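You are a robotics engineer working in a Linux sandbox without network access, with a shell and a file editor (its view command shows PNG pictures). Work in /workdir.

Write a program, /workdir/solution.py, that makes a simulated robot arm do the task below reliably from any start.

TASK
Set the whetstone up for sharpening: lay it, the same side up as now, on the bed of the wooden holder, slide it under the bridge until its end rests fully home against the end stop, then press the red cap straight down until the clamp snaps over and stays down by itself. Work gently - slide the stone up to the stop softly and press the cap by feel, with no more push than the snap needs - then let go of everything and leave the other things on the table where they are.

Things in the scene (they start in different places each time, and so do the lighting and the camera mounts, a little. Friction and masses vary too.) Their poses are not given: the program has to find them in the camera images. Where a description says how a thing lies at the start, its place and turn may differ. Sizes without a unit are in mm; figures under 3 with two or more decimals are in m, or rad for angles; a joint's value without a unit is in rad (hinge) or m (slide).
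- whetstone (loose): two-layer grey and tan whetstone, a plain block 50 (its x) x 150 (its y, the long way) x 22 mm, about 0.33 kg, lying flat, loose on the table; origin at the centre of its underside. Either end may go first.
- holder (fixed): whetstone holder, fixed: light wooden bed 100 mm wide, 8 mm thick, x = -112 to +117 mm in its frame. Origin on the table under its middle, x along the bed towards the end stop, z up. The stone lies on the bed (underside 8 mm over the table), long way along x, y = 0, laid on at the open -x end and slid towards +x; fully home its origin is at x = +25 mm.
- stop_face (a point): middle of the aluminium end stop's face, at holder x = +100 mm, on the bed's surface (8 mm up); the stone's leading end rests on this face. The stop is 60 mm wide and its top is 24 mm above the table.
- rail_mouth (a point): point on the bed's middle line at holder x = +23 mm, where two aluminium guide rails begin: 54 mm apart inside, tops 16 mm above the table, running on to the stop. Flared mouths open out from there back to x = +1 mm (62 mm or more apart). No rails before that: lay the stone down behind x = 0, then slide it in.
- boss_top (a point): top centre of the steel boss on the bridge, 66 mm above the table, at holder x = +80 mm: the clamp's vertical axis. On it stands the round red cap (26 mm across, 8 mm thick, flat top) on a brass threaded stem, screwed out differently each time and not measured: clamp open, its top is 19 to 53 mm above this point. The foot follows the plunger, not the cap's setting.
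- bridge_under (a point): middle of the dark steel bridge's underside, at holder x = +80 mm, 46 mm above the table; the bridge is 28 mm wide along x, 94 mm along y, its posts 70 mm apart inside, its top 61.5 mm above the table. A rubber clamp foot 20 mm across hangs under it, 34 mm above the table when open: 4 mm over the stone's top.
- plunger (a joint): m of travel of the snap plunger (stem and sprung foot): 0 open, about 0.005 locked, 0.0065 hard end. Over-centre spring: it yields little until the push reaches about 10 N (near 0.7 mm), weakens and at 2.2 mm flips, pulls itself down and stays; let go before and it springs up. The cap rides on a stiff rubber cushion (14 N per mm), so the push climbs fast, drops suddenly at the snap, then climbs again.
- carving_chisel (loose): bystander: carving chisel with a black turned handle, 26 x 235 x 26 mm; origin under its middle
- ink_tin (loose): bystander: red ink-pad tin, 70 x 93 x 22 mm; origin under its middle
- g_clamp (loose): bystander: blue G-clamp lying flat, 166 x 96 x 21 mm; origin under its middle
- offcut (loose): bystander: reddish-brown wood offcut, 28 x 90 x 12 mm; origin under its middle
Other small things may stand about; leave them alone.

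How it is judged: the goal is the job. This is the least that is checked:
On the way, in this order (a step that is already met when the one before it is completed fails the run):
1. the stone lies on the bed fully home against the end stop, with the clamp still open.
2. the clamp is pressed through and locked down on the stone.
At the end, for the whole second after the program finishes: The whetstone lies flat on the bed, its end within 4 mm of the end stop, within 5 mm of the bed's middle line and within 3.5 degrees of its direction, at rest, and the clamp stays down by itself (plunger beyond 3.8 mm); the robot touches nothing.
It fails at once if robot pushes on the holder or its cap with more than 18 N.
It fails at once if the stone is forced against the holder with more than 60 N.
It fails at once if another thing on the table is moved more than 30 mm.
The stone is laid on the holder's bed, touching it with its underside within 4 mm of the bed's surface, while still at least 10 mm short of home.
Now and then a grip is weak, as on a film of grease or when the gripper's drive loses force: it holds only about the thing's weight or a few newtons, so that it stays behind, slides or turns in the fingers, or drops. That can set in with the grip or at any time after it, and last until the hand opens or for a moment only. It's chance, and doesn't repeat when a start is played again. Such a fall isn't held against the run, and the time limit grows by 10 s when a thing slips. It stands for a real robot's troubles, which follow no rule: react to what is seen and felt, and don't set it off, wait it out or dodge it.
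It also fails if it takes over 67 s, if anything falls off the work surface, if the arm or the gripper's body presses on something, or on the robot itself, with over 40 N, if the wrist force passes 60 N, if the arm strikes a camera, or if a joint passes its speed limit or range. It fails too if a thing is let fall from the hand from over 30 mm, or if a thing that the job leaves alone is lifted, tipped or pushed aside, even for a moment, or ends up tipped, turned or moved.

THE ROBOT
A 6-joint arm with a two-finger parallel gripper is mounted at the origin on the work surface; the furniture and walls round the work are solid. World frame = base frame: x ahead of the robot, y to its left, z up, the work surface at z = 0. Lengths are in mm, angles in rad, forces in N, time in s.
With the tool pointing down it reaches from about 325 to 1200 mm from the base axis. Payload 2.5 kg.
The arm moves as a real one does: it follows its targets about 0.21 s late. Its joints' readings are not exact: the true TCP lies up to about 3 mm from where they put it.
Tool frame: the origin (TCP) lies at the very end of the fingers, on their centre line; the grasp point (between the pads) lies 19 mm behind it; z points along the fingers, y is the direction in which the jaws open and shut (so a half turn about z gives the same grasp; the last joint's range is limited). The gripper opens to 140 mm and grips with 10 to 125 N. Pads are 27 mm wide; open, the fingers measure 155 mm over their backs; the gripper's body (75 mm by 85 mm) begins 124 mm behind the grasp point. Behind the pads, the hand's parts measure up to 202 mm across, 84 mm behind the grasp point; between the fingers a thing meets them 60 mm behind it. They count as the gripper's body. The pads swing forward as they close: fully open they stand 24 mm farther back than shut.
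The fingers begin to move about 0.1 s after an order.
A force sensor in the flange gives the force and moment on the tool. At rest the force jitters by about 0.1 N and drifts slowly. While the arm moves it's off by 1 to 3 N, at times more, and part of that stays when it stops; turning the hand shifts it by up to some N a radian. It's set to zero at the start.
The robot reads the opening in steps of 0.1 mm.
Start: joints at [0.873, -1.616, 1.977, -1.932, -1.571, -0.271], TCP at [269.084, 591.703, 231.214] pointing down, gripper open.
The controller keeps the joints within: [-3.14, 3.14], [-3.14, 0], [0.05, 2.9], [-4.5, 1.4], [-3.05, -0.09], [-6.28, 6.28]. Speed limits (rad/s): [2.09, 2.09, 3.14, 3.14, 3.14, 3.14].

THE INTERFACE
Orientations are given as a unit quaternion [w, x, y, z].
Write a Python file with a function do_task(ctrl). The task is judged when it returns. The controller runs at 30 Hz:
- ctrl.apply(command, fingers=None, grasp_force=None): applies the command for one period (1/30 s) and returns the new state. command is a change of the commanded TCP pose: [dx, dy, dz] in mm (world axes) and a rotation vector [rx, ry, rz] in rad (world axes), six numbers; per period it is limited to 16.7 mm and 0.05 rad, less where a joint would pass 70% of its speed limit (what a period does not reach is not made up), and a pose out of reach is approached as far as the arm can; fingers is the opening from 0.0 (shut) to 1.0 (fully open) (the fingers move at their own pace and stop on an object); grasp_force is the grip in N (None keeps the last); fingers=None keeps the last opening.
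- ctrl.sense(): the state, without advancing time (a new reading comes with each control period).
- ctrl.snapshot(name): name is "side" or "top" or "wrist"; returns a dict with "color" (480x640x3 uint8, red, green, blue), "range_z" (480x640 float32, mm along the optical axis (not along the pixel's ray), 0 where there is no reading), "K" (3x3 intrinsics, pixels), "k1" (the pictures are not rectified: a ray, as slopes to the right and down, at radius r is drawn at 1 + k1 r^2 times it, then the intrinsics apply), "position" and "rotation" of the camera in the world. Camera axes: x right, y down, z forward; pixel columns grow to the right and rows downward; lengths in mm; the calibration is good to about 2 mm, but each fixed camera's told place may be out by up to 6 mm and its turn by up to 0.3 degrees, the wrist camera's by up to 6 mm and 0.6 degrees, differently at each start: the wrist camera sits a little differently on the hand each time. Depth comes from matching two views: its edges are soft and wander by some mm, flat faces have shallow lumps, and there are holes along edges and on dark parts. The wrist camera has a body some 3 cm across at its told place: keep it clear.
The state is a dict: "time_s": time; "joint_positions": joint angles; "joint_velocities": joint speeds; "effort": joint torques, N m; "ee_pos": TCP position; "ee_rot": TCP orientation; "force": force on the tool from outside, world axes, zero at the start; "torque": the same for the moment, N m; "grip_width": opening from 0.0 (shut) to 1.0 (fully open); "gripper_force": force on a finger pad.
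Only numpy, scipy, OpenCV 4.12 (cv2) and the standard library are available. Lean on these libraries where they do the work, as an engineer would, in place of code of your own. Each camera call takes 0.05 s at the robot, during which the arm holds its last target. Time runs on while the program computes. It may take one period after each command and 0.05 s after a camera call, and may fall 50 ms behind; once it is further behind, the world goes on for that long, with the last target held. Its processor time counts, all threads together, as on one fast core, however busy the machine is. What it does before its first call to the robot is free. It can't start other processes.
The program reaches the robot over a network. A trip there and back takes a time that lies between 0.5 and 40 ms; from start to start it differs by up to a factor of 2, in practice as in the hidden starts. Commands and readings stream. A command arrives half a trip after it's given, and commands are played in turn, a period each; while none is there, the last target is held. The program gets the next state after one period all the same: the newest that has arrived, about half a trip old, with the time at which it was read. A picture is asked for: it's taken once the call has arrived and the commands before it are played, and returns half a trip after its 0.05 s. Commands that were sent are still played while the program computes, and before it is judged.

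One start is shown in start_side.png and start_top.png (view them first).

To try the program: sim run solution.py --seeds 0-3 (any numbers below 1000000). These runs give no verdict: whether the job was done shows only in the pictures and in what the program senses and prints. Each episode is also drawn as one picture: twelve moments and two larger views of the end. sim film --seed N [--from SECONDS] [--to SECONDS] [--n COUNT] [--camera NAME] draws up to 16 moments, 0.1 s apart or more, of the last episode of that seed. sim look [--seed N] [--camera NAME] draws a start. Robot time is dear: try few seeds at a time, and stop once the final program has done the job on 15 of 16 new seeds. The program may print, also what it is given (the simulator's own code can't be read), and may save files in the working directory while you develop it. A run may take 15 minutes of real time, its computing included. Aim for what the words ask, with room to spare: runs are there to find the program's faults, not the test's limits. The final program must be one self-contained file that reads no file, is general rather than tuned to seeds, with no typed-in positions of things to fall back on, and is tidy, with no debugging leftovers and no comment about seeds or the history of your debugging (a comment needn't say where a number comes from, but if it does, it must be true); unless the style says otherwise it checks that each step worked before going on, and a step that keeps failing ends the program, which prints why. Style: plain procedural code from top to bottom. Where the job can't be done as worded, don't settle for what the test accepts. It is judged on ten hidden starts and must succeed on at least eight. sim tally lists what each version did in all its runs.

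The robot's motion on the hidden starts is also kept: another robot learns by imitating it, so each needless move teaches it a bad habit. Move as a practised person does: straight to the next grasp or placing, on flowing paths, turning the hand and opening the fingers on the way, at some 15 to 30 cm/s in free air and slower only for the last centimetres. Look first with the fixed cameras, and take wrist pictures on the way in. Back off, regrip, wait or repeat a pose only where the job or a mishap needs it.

View /workdir/start_side.png

View /workdir/start_top.png

```bash
cd /workdir; ls -la; sim --help; sim run --help; sim look --help; sim film --help; nproc; python3 -V
```

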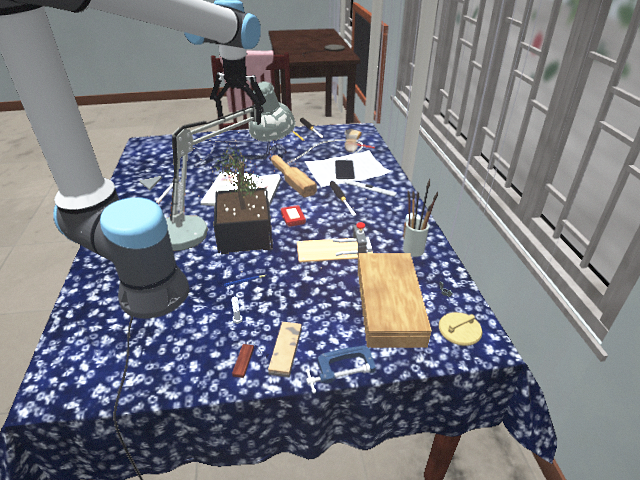

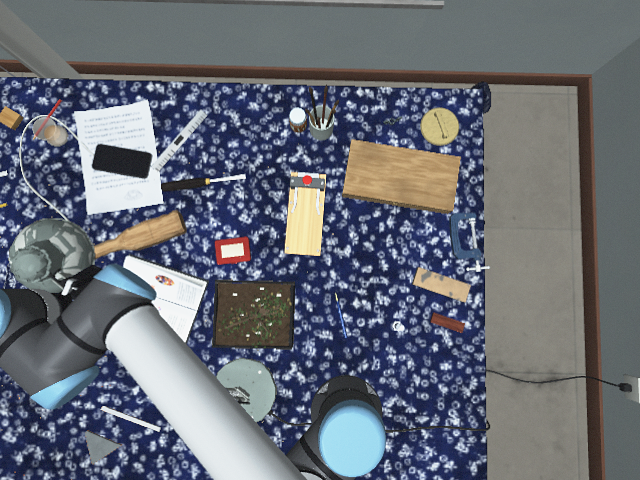

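```text
total 1180
drwxr-xr-x  3 agent agent   4096 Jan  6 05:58 .
drwxr-xr-x 23 root  root    4096 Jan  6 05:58 ..
drwxr-xr-x  2 agent agent   4096 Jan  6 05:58 pics
-rw-r--r--  1 agent agent 609935 Jan  1  1970 start_side.png
-rw-r--r--  1 agent agent 583299 Jan  1  1970 start_top.png
usage: sim [-h] {run,look,film,tally} ...

positional arguments:
  {run,look,film,tally}

options:
  -h, --help            show this help message and exit
usage: sim run [-h] [--seeds SEEDS] [--film] program

positional arguments:
  program

options:
  -h, --help     show this help message and exit
  --seeds SEEDS
  --film
usage: sim look [-h] [--seed SEED] [--camera CAMERA]

options:
  -h, --help       show this help message and exit
  --seed SEED
  --camera CAMERA
usage: sim film [-h] [--seed SEED] [--from START] [--to STOP] [--n N]
                [--camera CAMERA]

options:
  -h, --help       show this help message and exit
  --seed SEED
  --from START
  --to STOP
  --n N
  --camera CAMERA
4
Python 3.13.15
```

```bash
cd /workdir; for s in 0 1 2 3 4 5 6 7; do sim look --seed $s --camera top; sim look --seed $s --camera side; done; sim look --seed 0 --camera wrist; ls pics; sim tally
```

```text
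picture: /workdir/pics/look_1.png
picture: /workdir/pics/look_2.png
picture: /workdir/pics/look_3.png
picture: /workdir/pics/look_4.png
picture: /workdir/pics/look_5.png
picture: /workdir/pics/look_6.png
picture: /workdir/pics/look_7.png
picture: /workdir/pics/look_8.png
picture: /workdir/pics/look_9.png
picture: /workdir/pics/look_10.png
picture: /workdir/pics/look_11.png
picture: /workdir/pics/look_12.png
picture: /workdir/pics/look_13.png
picture: /workdir/pics/look_14.png
picture: /workdir/pics/look_15.png
picture: /workdir/pics/look_16.png
picture: /workdir/pics/look_17.png
look_1.png
look_10.png
look_11.png
look_12.png
look_13.png
look_14.png
look_15.png
look_16.png
look_17.png
look_2.png
look_3.png
look_4.png
look_5.png
look_6.png
look_7.png
look_8.png
look_9.png
no runs yet
```

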